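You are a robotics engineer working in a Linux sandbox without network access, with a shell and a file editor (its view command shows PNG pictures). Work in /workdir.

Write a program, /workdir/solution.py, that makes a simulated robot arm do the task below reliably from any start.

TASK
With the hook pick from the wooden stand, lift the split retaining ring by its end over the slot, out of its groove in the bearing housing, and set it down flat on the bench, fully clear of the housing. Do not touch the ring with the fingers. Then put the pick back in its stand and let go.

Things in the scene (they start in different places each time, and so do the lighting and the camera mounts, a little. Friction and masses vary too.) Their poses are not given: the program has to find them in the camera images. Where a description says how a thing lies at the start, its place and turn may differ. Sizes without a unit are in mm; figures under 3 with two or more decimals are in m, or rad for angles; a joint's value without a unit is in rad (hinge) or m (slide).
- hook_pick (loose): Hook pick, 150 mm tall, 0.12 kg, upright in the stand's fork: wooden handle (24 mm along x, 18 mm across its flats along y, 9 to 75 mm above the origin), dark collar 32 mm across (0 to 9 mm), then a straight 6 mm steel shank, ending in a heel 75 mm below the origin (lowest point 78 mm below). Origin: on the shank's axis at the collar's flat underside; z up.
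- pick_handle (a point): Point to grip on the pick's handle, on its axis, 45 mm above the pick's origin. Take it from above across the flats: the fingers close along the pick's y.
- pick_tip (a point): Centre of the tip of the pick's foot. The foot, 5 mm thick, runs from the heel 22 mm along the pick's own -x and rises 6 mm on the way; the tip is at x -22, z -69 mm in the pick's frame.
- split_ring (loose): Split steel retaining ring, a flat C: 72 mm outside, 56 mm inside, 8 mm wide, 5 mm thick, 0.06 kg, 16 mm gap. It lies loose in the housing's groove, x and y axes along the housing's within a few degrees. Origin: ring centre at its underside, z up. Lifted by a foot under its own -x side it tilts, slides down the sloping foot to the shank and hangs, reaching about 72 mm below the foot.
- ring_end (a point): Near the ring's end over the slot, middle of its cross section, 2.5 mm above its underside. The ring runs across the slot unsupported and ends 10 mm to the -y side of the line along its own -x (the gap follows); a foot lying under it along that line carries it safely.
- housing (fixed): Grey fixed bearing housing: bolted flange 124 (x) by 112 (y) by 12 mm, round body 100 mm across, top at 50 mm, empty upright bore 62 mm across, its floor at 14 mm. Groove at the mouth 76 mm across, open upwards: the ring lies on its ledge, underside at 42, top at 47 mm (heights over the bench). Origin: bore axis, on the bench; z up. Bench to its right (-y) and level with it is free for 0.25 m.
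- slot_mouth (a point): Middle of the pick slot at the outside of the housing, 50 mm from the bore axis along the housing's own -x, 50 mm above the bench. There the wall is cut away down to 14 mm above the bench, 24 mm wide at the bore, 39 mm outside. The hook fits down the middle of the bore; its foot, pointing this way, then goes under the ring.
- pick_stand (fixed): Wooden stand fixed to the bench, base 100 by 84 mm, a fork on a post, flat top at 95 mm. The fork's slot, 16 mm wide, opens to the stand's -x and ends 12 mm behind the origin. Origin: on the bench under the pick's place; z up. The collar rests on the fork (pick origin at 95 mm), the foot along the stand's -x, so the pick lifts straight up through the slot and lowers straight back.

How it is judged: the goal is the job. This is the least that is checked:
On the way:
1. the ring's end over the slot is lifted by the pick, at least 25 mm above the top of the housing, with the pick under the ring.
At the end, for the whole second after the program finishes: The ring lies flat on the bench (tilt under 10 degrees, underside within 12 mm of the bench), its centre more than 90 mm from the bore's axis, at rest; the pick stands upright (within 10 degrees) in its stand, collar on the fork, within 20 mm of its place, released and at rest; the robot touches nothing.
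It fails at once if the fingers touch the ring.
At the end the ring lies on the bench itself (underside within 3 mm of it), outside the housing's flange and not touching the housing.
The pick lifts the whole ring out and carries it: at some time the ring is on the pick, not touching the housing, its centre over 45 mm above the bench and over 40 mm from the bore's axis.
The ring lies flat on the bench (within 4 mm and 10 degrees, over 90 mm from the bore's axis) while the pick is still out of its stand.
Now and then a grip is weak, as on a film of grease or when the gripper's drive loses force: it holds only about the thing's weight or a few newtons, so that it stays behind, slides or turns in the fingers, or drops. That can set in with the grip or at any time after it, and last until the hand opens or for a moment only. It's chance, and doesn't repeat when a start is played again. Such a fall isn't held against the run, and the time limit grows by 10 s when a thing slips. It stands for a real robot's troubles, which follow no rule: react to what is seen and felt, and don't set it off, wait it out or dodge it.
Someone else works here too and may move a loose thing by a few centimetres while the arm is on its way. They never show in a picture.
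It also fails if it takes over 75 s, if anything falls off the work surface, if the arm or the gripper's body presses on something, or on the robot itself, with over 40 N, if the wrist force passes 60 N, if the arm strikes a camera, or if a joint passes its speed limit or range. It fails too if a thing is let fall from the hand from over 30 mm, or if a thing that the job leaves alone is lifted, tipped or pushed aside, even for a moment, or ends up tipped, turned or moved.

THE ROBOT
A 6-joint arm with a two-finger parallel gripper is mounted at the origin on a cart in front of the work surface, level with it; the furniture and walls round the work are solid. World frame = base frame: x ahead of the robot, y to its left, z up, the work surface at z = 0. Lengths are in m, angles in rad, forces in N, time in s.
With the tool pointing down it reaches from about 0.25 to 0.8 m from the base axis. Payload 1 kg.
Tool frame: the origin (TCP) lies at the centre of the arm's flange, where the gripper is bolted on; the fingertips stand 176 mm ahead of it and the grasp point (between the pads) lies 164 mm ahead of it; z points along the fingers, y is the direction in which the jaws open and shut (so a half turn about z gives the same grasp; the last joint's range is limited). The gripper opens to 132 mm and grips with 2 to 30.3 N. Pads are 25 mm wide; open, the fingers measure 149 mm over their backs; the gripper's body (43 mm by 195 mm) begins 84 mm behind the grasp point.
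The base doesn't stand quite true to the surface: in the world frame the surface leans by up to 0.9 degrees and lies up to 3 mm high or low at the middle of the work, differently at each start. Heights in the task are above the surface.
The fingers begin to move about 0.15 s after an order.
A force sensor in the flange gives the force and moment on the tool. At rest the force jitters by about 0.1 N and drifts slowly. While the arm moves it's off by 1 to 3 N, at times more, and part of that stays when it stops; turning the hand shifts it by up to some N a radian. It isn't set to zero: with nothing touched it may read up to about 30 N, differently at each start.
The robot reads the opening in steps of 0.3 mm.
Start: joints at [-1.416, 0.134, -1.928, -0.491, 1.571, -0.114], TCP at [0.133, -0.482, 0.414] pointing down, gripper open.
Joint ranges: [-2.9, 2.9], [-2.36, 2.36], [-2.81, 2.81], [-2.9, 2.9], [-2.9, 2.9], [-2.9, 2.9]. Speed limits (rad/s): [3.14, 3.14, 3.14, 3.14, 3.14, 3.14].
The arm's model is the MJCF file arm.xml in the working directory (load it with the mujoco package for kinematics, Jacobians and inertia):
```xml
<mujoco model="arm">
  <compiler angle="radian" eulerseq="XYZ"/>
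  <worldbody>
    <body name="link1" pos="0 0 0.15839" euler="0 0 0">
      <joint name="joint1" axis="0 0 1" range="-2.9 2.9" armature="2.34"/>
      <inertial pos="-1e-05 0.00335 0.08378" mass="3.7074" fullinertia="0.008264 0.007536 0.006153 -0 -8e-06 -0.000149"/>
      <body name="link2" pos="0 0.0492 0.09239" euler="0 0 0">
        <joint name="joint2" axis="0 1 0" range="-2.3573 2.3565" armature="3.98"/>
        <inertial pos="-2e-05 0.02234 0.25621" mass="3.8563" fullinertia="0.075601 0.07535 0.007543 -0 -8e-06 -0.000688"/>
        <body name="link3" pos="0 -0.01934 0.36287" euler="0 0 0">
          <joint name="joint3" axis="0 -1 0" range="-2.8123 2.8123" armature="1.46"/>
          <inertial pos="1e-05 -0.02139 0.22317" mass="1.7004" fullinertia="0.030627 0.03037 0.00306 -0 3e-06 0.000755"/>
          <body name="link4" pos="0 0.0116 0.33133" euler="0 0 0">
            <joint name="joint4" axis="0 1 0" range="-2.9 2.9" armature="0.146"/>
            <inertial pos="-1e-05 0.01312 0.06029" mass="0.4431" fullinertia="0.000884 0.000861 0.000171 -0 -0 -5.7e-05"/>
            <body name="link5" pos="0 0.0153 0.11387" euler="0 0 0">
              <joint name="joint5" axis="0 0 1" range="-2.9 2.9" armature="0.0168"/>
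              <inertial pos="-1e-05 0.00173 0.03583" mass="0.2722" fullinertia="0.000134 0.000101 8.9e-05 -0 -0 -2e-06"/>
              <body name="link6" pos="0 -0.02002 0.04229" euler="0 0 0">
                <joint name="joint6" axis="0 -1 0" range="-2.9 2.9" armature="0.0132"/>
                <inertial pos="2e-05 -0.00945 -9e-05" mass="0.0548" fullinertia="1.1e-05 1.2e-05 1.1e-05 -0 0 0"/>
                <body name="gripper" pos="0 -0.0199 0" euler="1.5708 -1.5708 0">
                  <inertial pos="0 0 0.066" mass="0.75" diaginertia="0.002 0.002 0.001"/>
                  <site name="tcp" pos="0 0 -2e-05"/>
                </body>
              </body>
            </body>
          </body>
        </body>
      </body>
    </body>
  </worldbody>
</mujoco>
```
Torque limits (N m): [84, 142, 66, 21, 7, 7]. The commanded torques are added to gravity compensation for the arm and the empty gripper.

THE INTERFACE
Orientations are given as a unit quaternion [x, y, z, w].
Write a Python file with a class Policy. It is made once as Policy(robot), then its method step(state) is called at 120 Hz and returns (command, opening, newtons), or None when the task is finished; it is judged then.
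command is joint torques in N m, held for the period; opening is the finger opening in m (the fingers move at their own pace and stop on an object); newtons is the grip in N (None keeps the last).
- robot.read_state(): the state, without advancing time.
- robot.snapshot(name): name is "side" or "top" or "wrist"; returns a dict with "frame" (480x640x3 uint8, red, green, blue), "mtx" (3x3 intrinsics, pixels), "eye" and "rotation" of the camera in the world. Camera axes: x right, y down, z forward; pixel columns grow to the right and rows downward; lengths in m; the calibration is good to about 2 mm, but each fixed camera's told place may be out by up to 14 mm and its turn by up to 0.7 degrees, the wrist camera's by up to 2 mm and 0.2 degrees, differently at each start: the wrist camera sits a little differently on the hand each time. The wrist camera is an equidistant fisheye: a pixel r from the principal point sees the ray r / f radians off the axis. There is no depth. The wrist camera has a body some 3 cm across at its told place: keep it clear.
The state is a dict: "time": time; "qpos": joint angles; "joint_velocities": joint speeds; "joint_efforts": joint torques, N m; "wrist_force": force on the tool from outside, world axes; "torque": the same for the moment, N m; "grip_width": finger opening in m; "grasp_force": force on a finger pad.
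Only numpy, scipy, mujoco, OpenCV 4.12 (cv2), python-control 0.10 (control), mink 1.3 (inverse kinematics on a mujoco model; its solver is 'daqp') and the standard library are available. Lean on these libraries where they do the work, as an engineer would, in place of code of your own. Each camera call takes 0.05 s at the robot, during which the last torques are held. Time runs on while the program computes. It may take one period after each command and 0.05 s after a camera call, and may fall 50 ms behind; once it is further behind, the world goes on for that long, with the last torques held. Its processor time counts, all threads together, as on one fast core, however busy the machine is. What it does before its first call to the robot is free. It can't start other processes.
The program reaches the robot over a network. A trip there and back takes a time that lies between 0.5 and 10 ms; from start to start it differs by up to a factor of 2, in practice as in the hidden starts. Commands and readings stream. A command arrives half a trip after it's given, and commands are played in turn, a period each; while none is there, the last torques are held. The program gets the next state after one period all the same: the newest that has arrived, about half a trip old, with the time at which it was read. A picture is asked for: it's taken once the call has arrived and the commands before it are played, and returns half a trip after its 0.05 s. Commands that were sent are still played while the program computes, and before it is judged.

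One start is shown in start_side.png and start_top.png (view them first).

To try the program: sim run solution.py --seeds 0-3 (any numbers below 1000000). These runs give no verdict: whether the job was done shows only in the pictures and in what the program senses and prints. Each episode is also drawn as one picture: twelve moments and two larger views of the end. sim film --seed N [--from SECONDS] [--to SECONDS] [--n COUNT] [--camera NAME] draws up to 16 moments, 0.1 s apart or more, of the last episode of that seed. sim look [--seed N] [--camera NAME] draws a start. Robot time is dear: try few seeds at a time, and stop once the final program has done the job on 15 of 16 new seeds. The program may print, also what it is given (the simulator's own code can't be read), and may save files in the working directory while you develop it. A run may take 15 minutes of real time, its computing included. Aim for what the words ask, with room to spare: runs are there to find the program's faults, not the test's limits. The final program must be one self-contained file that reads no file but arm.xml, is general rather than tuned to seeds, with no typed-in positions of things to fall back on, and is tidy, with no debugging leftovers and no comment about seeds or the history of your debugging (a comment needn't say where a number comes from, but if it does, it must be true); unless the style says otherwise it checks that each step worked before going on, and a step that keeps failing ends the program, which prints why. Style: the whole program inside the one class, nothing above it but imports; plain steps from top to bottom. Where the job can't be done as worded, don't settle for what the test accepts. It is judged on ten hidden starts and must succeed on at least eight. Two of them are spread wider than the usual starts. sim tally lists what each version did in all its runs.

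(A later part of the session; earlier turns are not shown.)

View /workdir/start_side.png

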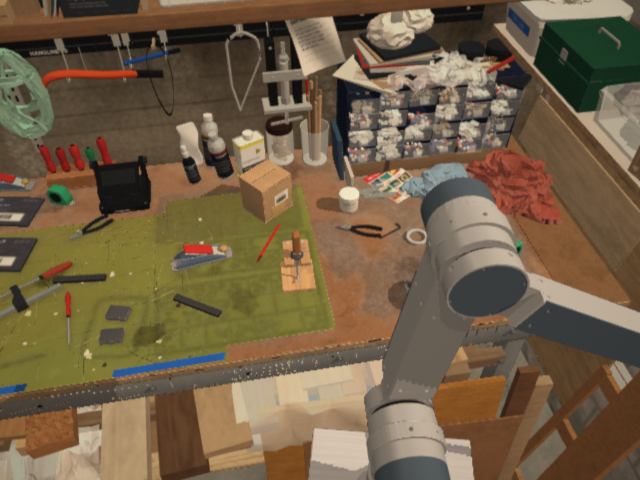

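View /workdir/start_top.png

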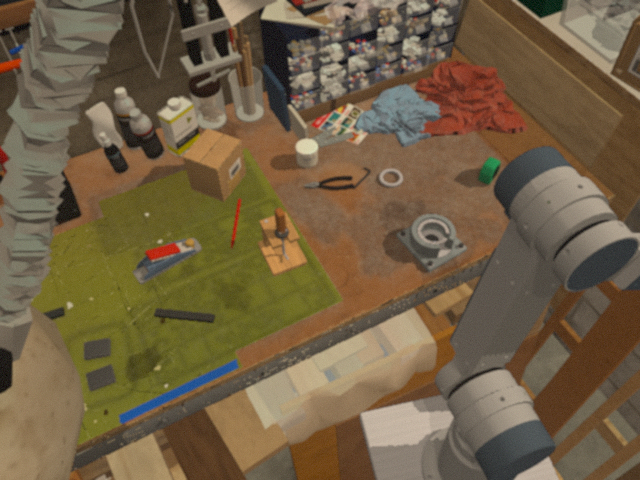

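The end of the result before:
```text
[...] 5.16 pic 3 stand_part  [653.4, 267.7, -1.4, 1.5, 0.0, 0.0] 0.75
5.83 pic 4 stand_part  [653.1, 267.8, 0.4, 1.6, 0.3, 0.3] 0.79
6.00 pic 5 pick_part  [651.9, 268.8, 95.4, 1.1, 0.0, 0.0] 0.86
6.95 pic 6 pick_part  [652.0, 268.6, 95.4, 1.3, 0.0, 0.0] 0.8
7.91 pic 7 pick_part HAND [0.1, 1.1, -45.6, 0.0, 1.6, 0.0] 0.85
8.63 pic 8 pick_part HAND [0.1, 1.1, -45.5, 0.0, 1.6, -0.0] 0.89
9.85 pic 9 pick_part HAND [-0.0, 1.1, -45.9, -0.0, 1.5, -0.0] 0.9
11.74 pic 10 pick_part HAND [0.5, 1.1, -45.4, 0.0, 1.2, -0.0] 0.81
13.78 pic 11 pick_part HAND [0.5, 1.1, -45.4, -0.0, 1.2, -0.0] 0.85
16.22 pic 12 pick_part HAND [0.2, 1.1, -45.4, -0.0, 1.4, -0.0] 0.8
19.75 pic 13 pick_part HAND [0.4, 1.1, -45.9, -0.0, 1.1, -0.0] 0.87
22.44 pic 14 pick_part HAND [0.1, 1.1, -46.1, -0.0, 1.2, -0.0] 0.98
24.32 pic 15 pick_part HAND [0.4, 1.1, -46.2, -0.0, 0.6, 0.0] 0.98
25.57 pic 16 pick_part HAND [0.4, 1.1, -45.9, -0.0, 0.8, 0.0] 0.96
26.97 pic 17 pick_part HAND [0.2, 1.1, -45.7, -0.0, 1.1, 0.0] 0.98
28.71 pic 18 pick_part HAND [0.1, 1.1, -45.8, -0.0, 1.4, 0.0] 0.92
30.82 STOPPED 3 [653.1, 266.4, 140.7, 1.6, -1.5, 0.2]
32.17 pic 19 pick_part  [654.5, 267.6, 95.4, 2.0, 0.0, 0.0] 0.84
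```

View /workdir/pics/film_4_1.png

View /workdir/m.png

View /workdir/p.png

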